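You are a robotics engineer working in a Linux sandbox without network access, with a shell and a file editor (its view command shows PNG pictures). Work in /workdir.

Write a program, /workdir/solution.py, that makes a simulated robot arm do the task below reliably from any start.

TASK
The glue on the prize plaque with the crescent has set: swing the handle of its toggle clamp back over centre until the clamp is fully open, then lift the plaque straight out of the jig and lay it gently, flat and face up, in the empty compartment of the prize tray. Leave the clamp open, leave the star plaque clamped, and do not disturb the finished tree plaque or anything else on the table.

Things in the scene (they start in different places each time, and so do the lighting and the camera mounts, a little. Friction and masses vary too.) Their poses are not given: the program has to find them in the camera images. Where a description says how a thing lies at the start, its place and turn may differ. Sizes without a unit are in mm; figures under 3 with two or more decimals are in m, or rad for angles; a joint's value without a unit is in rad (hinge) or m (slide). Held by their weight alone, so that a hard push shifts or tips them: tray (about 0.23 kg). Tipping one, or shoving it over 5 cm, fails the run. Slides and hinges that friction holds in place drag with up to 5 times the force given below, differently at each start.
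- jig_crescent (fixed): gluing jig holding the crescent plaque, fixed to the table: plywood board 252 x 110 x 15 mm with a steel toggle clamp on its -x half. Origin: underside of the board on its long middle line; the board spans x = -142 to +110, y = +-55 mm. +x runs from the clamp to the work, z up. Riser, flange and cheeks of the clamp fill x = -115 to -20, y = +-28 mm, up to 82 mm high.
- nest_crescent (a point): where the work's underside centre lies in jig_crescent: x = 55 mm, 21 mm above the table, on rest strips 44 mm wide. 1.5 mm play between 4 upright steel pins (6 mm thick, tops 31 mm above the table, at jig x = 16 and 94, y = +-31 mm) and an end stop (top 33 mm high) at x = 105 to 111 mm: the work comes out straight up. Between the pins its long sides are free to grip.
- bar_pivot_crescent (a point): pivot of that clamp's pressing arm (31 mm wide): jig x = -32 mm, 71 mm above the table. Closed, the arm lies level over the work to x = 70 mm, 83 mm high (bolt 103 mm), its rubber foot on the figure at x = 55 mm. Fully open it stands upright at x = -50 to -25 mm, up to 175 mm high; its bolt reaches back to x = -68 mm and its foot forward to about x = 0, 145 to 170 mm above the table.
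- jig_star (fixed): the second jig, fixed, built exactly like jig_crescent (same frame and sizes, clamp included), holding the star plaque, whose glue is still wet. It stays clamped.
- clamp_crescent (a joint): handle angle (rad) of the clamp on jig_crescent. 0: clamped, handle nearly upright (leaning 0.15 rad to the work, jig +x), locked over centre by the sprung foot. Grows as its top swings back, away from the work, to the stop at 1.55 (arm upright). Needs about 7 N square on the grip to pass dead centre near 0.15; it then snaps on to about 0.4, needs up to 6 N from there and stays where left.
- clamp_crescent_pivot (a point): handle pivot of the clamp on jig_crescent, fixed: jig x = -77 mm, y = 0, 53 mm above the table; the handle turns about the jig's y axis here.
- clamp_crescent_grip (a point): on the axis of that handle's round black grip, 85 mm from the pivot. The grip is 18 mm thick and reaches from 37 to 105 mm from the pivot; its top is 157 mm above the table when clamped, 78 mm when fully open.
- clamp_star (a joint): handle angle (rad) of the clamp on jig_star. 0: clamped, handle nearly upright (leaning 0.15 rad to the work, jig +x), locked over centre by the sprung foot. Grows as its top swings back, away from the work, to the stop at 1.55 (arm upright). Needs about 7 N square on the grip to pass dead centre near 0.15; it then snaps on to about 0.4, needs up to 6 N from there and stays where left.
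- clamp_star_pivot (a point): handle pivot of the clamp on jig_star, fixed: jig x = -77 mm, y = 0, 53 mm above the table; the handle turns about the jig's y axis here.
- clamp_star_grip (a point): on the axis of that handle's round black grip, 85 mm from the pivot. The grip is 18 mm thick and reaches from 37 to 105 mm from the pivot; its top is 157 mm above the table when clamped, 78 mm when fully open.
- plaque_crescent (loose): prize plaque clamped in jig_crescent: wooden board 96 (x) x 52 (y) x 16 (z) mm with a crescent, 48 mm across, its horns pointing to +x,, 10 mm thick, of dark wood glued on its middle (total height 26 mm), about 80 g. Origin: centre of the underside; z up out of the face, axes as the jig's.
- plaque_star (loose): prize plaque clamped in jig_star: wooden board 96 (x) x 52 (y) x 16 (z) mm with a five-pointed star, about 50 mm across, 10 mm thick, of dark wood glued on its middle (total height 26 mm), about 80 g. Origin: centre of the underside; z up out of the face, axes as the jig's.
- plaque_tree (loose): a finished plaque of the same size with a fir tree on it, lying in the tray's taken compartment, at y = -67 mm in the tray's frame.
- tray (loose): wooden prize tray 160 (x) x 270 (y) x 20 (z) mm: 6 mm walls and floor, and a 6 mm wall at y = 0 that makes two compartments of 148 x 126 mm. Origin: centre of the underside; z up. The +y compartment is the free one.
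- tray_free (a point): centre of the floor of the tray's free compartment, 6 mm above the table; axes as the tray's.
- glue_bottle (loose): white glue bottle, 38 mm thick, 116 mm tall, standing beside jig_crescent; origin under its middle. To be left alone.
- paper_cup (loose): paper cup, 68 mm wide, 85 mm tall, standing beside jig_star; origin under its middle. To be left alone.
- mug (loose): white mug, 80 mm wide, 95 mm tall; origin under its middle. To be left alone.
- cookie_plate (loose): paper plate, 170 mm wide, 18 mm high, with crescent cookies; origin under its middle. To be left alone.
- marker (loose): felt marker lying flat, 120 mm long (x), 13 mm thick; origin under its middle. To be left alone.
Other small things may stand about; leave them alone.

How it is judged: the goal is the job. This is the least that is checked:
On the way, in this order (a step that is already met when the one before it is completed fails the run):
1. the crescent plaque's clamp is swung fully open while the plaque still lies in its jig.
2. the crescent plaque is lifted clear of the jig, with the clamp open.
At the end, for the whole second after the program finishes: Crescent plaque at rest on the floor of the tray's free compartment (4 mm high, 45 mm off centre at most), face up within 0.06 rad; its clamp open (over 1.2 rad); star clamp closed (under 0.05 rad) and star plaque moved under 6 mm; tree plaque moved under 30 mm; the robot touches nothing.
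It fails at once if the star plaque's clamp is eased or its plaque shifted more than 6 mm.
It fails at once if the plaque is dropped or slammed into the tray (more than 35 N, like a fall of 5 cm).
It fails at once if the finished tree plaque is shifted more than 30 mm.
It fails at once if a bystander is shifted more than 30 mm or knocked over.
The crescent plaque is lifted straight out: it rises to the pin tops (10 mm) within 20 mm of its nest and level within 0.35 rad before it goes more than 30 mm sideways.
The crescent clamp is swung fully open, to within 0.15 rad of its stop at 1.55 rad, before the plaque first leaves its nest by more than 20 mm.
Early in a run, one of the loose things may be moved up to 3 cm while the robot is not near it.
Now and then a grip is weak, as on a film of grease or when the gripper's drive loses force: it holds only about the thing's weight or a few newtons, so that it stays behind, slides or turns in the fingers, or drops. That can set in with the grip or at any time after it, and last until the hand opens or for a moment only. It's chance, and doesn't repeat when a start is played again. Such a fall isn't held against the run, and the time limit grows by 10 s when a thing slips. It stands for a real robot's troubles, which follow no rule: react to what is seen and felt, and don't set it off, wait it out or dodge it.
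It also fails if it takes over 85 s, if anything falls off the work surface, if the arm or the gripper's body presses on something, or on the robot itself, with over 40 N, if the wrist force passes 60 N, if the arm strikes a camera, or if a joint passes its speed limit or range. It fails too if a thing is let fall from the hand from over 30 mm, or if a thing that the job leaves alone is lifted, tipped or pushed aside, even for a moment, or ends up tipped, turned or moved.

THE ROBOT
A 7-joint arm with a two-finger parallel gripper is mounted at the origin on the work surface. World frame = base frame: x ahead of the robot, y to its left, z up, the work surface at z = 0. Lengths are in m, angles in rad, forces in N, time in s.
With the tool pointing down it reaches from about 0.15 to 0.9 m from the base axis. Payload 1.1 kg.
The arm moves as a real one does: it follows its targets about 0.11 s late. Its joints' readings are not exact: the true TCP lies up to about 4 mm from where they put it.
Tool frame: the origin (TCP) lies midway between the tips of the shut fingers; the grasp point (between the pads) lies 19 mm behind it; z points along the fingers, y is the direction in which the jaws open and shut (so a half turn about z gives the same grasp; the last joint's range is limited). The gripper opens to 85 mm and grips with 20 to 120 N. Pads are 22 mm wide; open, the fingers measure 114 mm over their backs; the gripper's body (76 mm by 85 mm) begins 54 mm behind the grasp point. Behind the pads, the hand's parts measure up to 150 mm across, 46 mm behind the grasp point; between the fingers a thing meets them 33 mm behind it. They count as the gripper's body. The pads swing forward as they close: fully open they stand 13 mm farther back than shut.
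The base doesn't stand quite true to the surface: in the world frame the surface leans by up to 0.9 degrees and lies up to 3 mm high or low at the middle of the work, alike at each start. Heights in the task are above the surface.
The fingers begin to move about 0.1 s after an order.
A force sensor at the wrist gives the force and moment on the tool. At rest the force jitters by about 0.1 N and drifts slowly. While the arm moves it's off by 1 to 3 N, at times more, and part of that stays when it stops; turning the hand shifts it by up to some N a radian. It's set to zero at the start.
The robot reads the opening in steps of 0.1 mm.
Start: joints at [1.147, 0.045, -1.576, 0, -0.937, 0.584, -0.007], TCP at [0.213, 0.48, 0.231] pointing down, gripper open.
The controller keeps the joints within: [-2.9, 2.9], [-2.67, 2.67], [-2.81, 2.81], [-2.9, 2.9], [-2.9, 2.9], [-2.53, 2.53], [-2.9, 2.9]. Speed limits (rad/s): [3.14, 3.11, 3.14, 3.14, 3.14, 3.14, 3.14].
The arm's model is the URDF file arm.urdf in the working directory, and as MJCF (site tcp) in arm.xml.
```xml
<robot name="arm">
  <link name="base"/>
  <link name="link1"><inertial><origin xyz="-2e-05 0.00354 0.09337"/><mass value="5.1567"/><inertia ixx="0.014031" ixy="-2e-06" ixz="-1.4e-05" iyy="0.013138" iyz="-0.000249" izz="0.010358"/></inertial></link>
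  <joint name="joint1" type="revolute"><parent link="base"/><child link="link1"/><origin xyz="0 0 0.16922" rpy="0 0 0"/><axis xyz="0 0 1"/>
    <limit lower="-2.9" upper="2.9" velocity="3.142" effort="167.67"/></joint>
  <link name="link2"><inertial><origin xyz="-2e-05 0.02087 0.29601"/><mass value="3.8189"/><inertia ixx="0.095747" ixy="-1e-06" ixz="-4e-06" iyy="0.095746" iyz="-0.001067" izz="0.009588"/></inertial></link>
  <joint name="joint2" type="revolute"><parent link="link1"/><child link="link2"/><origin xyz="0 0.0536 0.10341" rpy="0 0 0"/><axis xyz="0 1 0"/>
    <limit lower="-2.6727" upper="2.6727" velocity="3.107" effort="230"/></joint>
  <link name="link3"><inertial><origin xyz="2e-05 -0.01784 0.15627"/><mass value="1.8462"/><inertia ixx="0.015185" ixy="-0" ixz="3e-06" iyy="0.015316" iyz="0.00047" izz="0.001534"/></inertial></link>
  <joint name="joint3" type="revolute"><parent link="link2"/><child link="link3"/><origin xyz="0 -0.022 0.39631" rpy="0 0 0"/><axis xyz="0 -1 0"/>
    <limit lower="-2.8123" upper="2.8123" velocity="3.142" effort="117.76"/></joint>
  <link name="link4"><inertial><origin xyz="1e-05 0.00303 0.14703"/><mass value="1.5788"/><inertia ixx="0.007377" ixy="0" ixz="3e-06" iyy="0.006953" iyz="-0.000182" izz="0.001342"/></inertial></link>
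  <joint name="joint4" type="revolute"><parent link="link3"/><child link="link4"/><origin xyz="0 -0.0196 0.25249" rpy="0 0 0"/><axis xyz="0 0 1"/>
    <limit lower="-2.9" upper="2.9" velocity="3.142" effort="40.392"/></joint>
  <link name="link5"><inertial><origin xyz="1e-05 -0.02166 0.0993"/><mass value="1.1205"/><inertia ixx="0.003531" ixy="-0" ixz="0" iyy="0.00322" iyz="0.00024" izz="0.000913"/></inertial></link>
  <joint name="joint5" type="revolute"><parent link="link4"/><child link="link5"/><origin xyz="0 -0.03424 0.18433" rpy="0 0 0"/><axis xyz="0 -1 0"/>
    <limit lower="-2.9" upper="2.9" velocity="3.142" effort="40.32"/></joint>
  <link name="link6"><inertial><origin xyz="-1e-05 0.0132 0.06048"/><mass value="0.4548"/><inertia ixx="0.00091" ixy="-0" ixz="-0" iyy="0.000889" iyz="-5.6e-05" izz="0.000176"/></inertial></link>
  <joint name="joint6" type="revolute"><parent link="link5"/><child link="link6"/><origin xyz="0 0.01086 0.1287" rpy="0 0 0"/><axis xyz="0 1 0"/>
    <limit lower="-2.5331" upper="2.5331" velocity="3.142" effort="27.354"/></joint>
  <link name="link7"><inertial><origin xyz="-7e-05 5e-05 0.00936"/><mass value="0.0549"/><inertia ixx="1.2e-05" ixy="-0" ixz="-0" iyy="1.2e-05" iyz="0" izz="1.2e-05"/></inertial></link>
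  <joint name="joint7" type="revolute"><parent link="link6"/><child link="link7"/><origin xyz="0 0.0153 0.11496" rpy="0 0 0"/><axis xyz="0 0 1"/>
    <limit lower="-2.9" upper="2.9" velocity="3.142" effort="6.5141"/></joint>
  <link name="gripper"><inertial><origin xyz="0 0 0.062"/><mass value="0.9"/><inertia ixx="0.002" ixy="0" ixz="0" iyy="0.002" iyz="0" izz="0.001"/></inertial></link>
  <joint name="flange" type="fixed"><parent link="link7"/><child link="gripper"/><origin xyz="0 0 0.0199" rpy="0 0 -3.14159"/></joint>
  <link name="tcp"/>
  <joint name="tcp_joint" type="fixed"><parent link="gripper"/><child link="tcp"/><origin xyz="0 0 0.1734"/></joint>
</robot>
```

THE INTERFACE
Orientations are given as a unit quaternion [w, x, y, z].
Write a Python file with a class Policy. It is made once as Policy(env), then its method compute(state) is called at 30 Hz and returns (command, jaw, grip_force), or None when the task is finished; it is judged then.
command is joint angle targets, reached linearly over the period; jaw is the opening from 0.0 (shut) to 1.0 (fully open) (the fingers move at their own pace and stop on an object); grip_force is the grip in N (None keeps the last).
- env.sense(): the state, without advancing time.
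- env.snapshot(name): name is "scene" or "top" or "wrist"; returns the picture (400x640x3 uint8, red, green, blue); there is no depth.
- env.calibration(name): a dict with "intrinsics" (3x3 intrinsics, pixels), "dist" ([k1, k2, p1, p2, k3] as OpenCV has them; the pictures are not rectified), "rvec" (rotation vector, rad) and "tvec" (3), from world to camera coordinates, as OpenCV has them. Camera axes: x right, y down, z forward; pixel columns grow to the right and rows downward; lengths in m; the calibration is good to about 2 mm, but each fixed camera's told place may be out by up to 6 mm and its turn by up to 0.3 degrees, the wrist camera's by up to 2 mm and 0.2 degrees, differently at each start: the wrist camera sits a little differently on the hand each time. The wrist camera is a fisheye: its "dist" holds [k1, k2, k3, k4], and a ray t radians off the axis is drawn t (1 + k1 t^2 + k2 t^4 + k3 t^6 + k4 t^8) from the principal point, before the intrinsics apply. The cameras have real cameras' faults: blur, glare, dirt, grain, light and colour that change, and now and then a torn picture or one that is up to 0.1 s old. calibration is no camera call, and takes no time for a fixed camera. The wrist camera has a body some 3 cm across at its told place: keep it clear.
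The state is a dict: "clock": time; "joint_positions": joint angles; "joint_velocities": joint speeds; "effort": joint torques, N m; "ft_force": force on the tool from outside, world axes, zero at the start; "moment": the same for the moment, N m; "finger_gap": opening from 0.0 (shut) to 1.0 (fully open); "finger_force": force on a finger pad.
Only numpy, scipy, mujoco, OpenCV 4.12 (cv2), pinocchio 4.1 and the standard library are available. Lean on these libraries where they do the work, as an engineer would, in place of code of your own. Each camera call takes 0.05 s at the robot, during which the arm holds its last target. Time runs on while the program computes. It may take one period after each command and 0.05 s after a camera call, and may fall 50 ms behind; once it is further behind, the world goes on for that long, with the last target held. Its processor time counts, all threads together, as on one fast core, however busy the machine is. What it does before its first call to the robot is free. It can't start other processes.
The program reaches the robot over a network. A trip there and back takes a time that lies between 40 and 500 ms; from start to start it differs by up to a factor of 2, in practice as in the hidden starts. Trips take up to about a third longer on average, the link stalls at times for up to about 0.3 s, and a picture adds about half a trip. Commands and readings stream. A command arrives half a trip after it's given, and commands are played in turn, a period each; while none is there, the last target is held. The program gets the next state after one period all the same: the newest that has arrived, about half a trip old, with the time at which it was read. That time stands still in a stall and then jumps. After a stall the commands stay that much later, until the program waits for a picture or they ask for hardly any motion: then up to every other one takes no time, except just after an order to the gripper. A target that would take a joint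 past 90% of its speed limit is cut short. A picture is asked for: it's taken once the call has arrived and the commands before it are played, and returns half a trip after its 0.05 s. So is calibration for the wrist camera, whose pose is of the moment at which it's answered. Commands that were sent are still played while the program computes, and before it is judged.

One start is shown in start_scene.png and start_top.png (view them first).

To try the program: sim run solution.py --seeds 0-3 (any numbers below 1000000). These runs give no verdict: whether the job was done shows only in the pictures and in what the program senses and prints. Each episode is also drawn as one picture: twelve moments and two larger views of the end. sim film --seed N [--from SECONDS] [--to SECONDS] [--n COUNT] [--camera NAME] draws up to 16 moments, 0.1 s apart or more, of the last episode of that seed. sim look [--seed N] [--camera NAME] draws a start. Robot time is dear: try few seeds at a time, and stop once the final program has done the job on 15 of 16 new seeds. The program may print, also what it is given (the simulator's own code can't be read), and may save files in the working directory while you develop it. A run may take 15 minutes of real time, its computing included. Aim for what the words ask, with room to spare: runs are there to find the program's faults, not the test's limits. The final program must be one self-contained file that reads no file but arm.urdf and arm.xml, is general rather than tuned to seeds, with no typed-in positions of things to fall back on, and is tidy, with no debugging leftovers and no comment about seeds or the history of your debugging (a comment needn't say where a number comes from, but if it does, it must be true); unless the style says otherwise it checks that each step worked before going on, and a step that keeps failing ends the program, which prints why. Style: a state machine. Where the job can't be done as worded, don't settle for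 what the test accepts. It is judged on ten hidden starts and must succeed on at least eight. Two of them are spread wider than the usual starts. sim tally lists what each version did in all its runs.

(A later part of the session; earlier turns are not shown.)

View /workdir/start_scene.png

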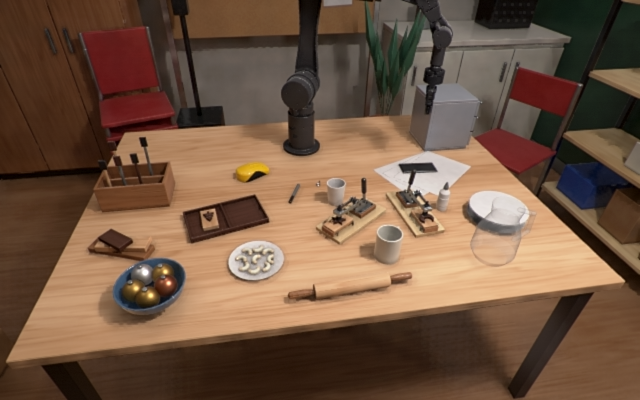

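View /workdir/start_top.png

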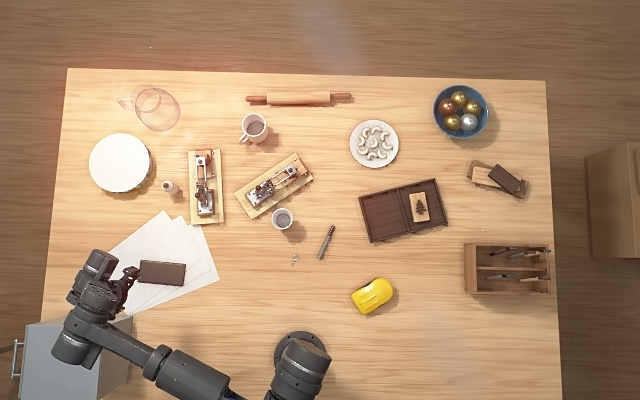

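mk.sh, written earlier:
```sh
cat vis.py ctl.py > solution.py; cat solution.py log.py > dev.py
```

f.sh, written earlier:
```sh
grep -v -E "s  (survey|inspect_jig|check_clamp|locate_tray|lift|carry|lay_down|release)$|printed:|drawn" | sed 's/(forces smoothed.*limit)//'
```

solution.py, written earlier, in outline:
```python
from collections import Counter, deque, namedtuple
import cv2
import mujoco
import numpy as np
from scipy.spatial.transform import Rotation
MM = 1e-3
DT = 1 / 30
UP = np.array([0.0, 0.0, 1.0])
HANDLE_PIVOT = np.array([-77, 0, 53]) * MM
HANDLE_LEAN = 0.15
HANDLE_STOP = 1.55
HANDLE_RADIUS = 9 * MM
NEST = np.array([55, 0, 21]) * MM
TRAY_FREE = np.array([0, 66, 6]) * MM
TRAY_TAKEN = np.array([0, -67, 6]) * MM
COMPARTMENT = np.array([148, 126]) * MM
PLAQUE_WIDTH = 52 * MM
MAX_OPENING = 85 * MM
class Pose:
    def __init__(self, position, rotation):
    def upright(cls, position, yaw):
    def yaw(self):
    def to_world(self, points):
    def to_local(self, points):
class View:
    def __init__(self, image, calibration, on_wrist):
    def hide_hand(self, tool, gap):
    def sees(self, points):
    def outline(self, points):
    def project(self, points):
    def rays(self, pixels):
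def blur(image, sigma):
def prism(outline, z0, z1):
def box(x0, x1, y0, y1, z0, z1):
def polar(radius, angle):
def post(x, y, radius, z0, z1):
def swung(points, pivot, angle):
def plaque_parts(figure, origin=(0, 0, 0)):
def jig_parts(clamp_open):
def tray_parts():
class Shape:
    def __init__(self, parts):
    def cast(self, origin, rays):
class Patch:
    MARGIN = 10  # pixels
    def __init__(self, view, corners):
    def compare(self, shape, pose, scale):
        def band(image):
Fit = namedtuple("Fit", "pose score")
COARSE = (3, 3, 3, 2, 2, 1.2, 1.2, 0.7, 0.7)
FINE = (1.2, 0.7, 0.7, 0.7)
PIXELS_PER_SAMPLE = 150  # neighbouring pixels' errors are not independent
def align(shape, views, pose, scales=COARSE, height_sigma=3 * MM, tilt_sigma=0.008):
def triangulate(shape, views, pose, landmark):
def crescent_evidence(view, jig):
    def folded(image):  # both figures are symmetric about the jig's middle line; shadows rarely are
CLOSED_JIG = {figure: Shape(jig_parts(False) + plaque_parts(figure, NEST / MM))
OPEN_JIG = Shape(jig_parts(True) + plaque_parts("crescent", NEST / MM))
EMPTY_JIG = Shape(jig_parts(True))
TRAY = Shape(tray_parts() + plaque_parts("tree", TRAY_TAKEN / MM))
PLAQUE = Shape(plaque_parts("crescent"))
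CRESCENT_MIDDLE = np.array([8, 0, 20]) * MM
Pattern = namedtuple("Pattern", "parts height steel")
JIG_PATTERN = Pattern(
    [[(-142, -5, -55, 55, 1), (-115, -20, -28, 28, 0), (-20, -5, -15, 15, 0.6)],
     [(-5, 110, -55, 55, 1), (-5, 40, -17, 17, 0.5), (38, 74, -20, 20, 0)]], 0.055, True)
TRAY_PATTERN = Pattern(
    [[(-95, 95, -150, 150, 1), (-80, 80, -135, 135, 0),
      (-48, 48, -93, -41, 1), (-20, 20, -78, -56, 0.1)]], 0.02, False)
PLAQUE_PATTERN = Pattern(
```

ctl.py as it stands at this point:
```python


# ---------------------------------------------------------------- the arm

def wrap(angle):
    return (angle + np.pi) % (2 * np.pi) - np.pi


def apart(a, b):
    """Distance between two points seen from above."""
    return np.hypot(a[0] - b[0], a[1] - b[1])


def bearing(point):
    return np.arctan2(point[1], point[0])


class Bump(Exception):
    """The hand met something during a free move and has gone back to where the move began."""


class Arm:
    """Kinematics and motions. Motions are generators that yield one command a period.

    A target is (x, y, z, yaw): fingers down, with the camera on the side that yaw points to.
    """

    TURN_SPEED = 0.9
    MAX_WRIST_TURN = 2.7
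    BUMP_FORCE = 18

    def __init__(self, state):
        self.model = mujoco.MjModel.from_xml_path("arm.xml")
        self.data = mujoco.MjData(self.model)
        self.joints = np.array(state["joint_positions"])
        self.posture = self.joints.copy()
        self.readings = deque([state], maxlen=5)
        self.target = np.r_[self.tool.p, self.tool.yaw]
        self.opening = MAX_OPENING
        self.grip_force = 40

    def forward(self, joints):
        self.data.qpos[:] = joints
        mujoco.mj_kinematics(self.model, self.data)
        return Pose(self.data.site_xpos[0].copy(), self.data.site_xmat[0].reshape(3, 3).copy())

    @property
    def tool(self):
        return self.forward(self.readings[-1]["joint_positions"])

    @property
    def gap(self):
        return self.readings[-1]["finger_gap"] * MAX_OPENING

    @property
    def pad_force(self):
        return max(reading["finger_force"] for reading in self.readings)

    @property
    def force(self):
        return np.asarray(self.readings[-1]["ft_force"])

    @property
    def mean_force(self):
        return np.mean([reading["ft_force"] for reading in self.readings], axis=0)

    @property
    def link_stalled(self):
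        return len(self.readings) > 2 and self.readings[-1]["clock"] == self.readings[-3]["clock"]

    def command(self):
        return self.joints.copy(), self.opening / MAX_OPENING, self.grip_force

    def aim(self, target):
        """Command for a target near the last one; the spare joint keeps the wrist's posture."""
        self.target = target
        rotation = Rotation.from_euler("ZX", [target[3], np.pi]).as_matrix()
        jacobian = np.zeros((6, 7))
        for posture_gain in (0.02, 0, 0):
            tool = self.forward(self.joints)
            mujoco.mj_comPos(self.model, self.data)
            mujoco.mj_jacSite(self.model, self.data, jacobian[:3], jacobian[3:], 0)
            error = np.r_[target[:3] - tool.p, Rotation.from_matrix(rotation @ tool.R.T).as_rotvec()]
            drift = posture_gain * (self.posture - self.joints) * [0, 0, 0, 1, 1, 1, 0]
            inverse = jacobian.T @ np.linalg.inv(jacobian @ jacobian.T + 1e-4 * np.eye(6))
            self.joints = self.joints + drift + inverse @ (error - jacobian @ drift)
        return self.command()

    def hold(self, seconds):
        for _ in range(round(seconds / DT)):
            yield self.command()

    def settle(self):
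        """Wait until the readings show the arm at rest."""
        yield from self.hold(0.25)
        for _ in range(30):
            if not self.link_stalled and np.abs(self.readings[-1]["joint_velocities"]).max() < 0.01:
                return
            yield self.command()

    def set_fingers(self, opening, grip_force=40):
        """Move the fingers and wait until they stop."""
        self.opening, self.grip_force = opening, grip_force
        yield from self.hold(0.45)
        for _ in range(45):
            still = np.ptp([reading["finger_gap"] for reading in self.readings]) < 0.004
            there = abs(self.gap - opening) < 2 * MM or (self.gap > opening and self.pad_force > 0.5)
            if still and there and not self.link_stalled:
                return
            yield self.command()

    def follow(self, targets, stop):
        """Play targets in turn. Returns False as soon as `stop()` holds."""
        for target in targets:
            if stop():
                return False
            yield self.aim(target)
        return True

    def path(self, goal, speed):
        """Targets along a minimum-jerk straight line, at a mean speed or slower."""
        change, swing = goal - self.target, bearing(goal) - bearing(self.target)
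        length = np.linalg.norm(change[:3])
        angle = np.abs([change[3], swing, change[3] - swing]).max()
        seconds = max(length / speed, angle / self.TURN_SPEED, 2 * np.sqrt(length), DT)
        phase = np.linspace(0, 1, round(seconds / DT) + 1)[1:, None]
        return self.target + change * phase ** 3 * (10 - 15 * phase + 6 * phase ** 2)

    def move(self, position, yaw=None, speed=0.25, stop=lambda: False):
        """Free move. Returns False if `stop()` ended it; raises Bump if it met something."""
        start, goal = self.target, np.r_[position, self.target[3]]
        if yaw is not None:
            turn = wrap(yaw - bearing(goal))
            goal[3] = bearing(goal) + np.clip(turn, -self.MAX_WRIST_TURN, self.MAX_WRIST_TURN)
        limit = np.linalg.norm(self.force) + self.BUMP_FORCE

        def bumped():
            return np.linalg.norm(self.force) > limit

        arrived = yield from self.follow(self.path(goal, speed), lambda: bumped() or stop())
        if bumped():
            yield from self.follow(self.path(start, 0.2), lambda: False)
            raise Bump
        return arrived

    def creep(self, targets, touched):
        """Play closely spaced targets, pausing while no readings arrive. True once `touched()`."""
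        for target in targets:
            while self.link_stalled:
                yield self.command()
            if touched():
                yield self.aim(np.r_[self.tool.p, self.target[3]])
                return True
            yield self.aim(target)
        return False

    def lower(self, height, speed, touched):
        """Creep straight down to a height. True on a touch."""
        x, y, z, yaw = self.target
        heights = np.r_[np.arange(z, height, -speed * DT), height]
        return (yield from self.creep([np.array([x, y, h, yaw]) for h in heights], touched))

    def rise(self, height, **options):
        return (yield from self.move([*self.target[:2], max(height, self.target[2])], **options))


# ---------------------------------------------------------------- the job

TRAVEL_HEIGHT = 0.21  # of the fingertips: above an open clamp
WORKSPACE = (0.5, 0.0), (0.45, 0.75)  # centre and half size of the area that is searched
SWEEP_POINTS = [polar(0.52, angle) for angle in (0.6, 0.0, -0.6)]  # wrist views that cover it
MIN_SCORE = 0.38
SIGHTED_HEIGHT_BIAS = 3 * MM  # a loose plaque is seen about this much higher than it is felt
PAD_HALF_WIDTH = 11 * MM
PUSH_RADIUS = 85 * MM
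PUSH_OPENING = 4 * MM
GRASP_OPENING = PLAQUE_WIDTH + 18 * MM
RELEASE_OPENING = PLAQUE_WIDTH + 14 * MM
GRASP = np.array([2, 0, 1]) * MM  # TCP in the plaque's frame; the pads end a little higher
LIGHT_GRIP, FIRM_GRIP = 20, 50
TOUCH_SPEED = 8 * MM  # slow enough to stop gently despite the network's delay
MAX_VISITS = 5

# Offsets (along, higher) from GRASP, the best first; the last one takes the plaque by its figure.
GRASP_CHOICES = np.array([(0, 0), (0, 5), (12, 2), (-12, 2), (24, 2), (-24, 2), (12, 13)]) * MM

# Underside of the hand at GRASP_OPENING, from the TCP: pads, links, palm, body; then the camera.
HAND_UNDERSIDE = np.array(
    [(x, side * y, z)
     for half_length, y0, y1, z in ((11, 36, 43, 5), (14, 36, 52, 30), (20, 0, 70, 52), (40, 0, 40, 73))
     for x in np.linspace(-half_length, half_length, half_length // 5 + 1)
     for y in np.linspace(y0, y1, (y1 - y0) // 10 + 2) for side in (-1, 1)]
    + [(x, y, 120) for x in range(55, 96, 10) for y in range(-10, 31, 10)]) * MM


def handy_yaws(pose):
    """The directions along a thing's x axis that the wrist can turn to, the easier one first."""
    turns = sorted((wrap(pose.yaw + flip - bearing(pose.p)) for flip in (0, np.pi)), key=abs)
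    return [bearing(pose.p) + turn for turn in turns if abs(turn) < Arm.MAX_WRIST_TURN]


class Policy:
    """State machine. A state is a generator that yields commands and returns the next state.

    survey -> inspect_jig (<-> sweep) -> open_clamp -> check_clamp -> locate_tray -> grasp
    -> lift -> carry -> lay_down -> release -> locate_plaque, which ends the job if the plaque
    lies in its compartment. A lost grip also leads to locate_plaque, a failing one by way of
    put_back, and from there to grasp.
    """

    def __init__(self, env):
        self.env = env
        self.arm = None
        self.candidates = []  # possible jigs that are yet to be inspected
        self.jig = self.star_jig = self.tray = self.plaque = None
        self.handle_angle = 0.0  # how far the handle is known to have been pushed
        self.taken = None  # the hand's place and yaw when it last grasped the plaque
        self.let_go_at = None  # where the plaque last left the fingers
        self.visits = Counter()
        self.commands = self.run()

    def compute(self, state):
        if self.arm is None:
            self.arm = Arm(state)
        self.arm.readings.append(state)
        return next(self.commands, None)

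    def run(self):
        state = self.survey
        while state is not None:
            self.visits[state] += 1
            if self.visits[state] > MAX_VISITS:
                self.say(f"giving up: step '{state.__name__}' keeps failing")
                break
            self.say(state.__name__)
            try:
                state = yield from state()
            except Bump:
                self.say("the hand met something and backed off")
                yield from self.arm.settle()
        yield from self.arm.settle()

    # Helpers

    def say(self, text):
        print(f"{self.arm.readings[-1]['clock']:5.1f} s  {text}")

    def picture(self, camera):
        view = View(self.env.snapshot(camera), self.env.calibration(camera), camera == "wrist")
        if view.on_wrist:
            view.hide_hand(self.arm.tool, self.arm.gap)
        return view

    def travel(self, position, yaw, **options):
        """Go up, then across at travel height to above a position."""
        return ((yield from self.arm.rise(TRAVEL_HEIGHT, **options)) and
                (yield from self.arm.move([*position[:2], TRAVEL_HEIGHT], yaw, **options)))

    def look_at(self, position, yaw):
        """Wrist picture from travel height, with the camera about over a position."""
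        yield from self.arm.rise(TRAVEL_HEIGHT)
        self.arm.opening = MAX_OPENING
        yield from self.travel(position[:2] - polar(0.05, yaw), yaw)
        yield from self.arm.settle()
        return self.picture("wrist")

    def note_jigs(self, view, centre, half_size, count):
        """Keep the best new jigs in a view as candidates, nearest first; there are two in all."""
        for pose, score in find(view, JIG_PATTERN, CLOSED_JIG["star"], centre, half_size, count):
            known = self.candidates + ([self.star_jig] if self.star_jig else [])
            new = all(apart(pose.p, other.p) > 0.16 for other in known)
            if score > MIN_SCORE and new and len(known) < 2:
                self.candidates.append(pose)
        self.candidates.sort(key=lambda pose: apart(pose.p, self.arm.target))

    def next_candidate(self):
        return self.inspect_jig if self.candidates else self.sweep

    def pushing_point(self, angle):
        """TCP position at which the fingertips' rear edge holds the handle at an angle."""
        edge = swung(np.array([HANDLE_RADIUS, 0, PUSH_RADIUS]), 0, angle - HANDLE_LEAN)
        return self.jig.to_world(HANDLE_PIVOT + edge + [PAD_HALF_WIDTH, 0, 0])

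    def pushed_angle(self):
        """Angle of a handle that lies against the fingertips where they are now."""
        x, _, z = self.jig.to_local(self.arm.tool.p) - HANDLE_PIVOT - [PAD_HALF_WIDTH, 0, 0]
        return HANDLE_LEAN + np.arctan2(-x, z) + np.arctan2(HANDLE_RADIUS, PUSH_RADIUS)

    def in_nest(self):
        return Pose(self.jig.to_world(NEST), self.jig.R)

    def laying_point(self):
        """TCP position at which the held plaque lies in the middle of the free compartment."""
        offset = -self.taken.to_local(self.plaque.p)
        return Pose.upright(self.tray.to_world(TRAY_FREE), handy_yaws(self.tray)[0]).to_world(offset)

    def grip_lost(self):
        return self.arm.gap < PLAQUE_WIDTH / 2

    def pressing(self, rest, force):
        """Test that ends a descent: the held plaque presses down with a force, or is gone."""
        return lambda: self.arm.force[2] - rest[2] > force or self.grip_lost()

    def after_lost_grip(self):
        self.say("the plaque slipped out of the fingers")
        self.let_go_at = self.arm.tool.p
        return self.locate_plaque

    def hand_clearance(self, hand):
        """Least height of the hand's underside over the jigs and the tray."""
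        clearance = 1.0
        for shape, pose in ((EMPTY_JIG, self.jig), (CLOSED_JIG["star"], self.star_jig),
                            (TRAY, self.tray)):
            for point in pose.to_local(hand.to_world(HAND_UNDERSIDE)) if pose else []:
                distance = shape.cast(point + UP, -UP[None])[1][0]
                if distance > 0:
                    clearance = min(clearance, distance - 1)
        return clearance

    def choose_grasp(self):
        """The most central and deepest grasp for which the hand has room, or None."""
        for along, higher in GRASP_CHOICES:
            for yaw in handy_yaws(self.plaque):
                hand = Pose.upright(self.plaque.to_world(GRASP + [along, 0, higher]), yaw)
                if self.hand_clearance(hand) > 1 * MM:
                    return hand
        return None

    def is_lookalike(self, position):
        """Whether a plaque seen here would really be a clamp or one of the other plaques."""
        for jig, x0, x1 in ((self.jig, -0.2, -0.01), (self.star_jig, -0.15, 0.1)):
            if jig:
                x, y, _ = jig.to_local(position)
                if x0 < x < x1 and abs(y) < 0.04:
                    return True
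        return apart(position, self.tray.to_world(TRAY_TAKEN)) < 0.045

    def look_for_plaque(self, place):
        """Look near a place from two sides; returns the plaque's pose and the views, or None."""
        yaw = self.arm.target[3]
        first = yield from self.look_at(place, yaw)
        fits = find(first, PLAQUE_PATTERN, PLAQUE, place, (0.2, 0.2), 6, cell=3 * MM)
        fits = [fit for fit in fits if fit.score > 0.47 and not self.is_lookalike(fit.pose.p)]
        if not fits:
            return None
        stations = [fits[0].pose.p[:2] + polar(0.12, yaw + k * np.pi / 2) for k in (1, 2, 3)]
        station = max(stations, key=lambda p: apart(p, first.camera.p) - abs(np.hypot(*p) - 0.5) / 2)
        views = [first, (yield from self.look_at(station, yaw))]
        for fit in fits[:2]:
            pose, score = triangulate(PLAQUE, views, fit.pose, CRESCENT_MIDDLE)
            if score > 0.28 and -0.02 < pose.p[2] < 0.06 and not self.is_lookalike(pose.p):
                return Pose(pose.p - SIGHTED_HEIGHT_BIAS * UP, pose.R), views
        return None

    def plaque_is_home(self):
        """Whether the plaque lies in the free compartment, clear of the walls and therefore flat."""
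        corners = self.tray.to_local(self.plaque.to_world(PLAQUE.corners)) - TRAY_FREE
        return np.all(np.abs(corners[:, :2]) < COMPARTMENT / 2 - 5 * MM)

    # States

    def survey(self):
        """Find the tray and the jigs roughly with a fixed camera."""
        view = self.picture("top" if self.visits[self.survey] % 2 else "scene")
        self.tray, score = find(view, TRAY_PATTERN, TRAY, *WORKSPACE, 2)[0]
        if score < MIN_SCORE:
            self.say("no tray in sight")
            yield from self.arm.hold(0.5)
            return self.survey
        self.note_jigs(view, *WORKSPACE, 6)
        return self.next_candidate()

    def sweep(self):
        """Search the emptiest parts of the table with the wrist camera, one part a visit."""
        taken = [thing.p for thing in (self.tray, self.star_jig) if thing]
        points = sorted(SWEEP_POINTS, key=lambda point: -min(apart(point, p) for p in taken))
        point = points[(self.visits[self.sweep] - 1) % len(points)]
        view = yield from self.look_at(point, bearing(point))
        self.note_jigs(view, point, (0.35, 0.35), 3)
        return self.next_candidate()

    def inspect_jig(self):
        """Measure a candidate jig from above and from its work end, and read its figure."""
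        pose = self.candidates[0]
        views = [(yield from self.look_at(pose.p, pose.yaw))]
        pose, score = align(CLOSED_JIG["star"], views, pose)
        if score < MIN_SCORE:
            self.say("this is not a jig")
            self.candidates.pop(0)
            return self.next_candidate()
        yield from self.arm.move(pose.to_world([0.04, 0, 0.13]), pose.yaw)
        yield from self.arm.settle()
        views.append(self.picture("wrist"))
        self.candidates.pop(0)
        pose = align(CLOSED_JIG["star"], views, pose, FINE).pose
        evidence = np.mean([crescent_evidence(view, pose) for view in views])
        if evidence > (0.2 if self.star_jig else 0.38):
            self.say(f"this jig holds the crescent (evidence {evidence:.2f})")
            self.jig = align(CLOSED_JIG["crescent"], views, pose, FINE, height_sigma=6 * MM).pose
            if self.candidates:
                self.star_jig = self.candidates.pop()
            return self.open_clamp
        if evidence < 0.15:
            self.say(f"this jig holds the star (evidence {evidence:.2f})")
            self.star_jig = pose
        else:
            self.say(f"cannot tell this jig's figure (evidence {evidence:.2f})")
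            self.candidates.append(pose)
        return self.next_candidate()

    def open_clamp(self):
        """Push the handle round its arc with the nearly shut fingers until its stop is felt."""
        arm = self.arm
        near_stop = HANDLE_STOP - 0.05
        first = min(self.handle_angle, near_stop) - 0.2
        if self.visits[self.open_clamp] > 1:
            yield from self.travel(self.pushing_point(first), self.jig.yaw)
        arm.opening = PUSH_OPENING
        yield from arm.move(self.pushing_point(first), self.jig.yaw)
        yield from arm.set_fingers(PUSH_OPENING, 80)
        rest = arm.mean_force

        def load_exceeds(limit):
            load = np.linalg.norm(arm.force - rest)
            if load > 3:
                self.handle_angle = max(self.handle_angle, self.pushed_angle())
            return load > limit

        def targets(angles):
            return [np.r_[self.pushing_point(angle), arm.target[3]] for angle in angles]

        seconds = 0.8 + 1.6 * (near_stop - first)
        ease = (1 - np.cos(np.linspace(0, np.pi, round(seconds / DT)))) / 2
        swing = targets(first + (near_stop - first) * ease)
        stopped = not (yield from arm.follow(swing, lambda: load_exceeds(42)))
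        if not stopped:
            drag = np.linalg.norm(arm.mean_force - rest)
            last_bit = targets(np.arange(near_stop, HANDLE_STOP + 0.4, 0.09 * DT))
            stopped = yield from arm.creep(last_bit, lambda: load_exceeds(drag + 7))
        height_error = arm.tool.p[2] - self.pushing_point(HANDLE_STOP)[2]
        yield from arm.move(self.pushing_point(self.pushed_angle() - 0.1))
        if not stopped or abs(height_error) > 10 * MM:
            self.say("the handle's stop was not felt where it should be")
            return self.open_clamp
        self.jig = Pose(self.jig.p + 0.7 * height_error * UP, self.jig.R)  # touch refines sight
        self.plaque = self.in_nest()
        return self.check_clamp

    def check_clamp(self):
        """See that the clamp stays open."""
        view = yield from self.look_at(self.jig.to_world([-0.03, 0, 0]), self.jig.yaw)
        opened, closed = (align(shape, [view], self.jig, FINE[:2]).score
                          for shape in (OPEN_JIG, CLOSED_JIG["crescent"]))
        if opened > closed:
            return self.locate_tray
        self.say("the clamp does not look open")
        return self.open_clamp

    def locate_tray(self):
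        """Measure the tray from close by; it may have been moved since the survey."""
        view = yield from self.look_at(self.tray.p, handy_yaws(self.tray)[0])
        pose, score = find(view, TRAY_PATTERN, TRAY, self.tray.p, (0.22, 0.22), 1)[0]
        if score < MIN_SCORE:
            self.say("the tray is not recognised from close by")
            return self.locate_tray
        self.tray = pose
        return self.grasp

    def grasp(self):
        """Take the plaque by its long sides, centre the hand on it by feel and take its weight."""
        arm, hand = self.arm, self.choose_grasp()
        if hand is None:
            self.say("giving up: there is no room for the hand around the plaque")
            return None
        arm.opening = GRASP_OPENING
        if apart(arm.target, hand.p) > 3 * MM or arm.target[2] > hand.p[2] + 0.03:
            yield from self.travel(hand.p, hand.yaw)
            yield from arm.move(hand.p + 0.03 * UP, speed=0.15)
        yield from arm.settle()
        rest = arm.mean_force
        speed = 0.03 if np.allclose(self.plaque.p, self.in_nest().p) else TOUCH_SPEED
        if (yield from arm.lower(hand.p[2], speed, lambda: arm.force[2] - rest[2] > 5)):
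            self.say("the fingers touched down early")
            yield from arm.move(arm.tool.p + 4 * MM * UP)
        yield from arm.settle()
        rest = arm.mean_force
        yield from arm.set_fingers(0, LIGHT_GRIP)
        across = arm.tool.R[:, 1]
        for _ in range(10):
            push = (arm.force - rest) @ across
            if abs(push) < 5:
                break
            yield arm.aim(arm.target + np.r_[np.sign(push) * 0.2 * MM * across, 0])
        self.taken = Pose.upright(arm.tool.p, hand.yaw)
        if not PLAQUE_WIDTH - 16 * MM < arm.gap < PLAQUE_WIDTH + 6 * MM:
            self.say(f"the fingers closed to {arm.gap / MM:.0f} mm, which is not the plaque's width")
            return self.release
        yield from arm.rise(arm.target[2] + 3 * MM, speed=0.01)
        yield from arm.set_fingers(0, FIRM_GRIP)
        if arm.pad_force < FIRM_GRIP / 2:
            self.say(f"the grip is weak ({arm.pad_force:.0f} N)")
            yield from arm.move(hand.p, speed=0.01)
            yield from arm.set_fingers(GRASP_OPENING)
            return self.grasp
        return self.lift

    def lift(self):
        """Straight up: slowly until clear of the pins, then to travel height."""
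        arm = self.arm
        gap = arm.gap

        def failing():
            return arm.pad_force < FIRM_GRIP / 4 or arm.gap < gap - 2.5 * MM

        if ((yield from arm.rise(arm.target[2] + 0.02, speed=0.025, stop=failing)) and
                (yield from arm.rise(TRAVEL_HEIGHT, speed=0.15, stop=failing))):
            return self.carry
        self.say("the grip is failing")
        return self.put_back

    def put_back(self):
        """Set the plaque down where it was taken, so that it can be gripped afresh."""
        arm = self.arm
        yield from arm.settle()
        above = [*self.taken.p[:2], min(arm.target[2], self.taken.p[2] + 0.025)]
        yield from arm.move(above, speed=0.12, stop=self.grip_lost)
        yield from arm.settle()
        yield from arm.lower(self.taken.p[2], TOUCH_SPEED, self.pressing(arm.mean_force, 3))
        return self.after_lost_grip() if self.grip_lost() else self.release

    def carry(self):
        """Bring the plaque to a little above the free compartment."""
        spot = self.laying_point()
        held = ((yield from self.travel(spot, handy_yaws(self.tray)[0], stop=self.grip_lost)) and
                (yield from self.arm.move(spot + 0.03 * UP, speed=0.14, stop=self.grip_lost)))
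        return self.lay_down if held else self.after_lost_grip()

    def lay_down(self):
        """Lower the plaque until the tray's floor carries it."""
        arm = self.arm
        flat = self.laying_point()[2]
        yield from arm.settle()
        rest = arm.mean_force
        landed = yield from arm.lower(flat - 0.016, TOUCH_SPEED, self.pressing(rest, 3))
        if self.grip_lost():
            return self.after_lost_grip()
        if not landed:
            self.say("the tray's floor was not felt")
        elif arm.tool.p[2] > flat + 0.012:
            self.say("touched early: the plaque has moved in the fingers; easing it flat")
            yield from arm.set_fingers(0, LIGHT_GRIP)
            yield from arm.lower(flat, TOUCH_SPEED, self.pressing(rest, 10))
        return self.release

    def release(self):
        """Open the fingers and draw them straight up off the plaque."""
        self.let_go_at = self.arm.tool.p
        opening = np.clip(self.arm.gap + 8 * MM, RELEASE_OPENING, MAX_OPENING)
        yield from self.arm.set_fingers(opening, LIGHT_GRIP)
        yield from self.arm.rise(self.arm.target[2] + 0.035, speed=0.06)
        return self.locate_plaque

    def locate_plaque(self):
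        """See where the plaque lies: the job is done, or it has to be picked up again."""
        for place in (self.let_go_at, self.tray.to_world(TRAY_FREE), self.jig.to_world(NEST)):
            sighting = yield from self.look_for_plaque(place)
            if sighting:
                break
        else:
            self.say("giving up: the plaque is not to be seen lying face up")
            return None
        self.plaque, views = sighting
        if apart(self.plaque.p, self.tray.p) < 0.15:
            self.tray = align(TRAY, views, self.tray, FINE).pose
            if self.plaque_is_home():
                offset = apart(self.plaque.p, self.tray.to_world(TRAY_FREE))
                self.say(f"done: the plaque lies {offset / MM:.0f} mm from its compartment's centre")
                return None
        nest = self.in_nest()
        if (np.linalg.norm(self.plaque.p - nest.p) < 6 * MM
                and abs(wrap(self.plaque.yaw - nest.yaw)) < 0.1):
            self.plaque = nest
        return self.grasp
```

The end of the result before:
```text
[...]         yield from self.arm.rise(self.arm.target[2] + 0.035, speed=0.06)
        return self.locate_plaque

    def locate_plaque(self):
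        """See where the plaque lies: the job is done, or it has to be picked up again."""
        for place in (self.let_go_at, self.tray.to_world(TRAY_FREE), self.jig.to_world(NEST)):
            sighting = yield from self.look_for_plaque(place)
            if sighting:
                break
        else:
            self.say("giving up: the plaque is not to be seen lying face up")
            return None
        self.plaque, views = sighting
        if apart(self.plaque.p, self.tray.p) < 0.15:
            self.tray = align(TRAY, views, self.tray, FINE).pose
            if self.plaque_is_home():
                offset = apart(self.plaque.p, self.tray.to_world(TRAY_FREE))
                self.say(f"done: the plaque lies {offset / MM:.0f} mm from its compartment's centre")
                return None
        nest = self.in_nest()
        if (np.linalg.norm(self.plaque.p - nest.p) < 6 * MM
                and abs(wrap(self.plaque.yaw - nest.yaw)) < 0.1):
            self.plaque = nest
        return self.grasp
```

```bash
cd /workdir; cat > t8.py <<'E'
from solution import *
import pickle,glob
D=pickle.load(open(glob.glob('d/p_*')[0],'rb'));O=[]
Ls=[pickle.load(open(f,'rb'))['L'] for f in sorted(glob.glob('d/r_*'))]
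for n in ('scene','top'):
    v=View(*D[n],False);im=cv2.resize(D[n][0][...,::-1],None,fx=2.5,fy=2.5,interpolation=cv2.INTER_CUBIC)
    P=lambda p:(v.project(np.array(p,float))*2.5).astype(np.int32)
    for x,y in ((.3,-.62),(.3,-.7),(.78,.5),(.12,.5)):
        cv2.polylines(im,[P([(x,y,0),(x,y,.21)])],False,(0,0,255),2)
    if n=='top':
        for L in Ls: cv2.polylines(im,[P(np.c_[L[:,1:3],0*L[:,0]+.2])],False,(0,160,0),1)
    O.append(im)
cv2.imwrite('m.png',np.vstack(O))
E
python t8.py
```

View /workdir/m.png

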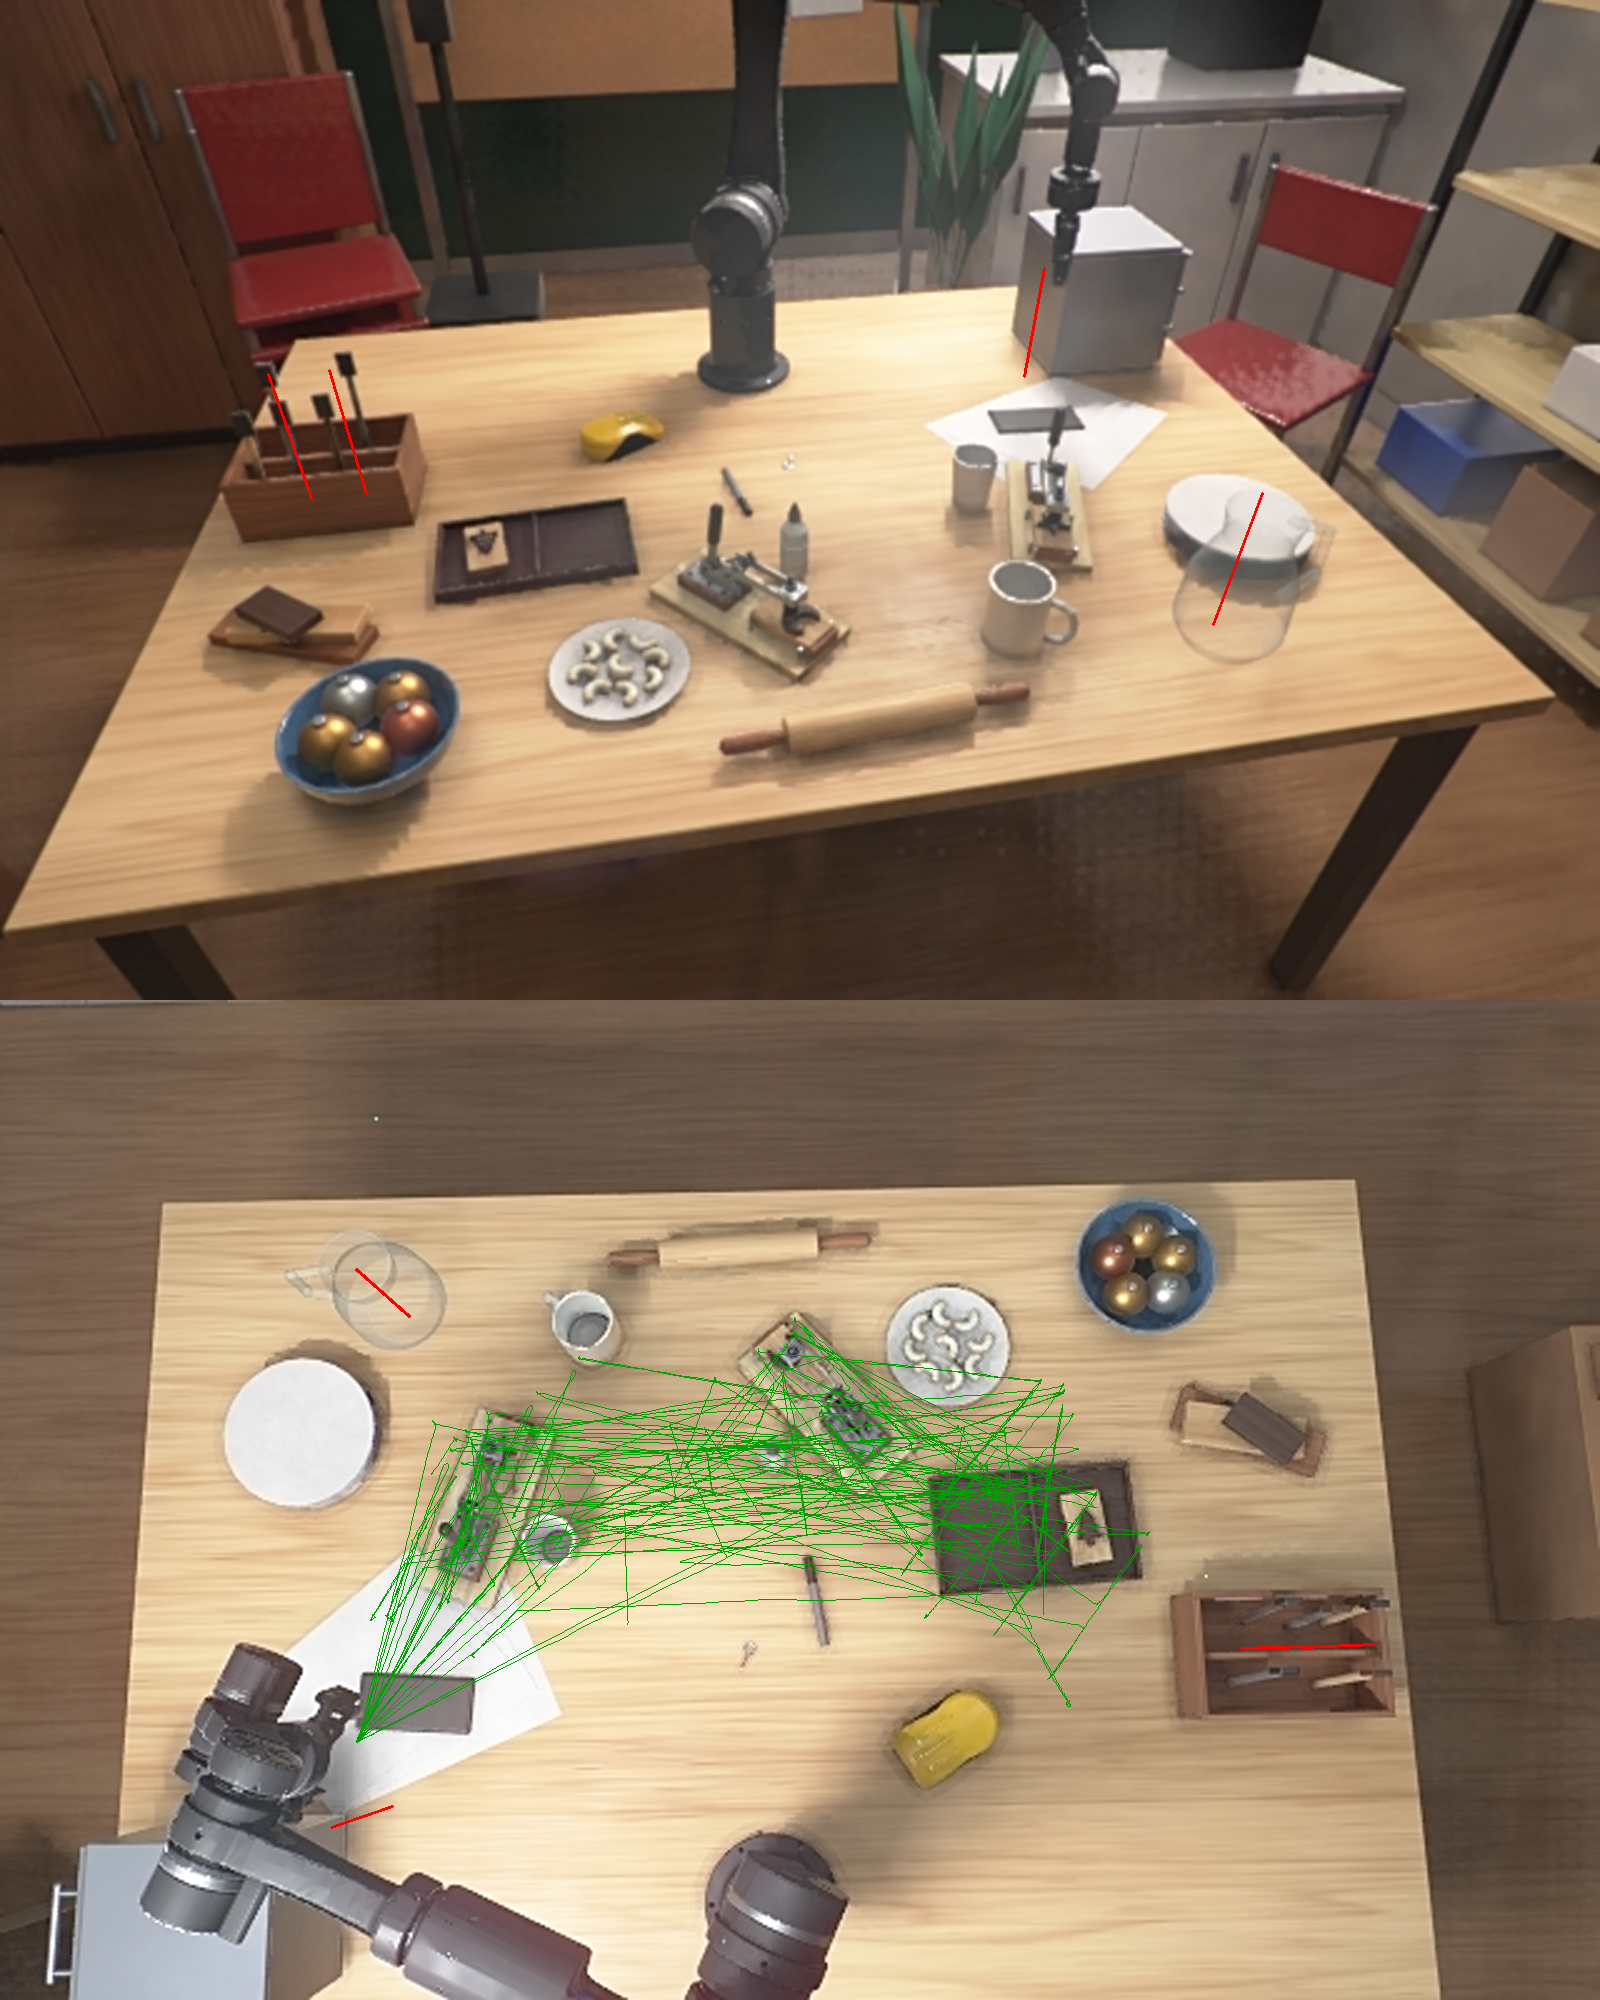

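```bash
cd /workdir; python - <<'E'
def rep(a,b):
    global s
    assert a in s,a; s=s.replace(a,b)
s=open('ctl.py').read()
rep('''floor was not felt")
        elif''','''floor was not felt")
            return self.carry
        if''')
rep('''        view = yield from self.look_at(self.tray.p, handy_yaws(self.tray)[0])
''','''        retries = self.visits[self.locate_tray] - 1
        station = self.tray.p[:2] + polar(0.05 * min(retries, 1), retries * np.pi / 2)
        view = yield from self.look_at(station, handy_yaws(self.tray)[0])
''')
rep('''HAND_UNDERSIDE = np.array(
    [(x, side * y, z)
     for half_length, y0, y1, z in ((11, 36, 43, 5), (14, 36, 52, 30), (20, 0, 70, 52), (40, 0, 40, 73))
     for x in np.linspace(-half_length, half_length, half_length // 5 + 1)''','''HAND_UNDERSIDE = np.array(
    [(x, side * y, z)
     for x1, y0, y1, z in ((11, 36, 43, 5), (14, 36, 52, 30), (20, 0, 70, 52), (40, 0, 40, 73))
     for x in np.linspace(-x1, x1, x1 // 5 + 1)''')
open('ctl.py','w').write(s)
E
sh mk.sh
run(){ (cat dev.py inj.py; echo "WHEN=$2") > inj_$1.py; sim run inj_$1.py --seeds $1 | sh f.sh; }
run 17 "('carry',1.5,.35)"; run 20 "('carry',.5,.35)"
```

```text
seed 17: ran (56.93 s, 5.29 s of it while the program computed)
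  peaks : {'wrist_N': 23.21, 'joint_speed': 0.3}
    d/r_1799217042620292890.pkl
      5.6 s  this jig holds the star (evidence -0.37)
     10.9 s  this jig holds the crescent (evidence 0.63)
     10.9 s  open_clamp
     21.4 s  grasp
     31.6 s  the plaque slipped out of the fingers
     31.6 s  locate_plaque
       in tray [  1.9265 100.6964  11.3088] tilt 0.036
     34.8 s  grasp
       in jig [-111.389   440.3926    8.9952] yaw 0.39 tilt 0.036 [0.002 0.    0.001]
     41.2 s  the fingers touched down early
     51.5 s  locate_plaque
       in tray [ 0.4041 71.0396  9.6845] tilt 0.031
     54.9 s  done: the plaque lies 5 mm from its compartment's centre
1 run
seed 20: ran (38.03 s, 5.31 s of it while the program computed)
  peaks : {'wrist_N': 29.34, 'joint_speed': 0.47}
    d/r_1799217111121533457.pkl
      5.9 s  this jig holds the star (evidence -0.51)
     11.4 s  this jig holds the crescent (evidence 0.66)
     11.4 s  open_clamp
     22.1 s  grasp
     30.8 s  the plaque slipped out of the fingers
     30.8 s  locate_plaque
     35.6 s  giving up: the plaque is not to be seen lying face up
1 run
```

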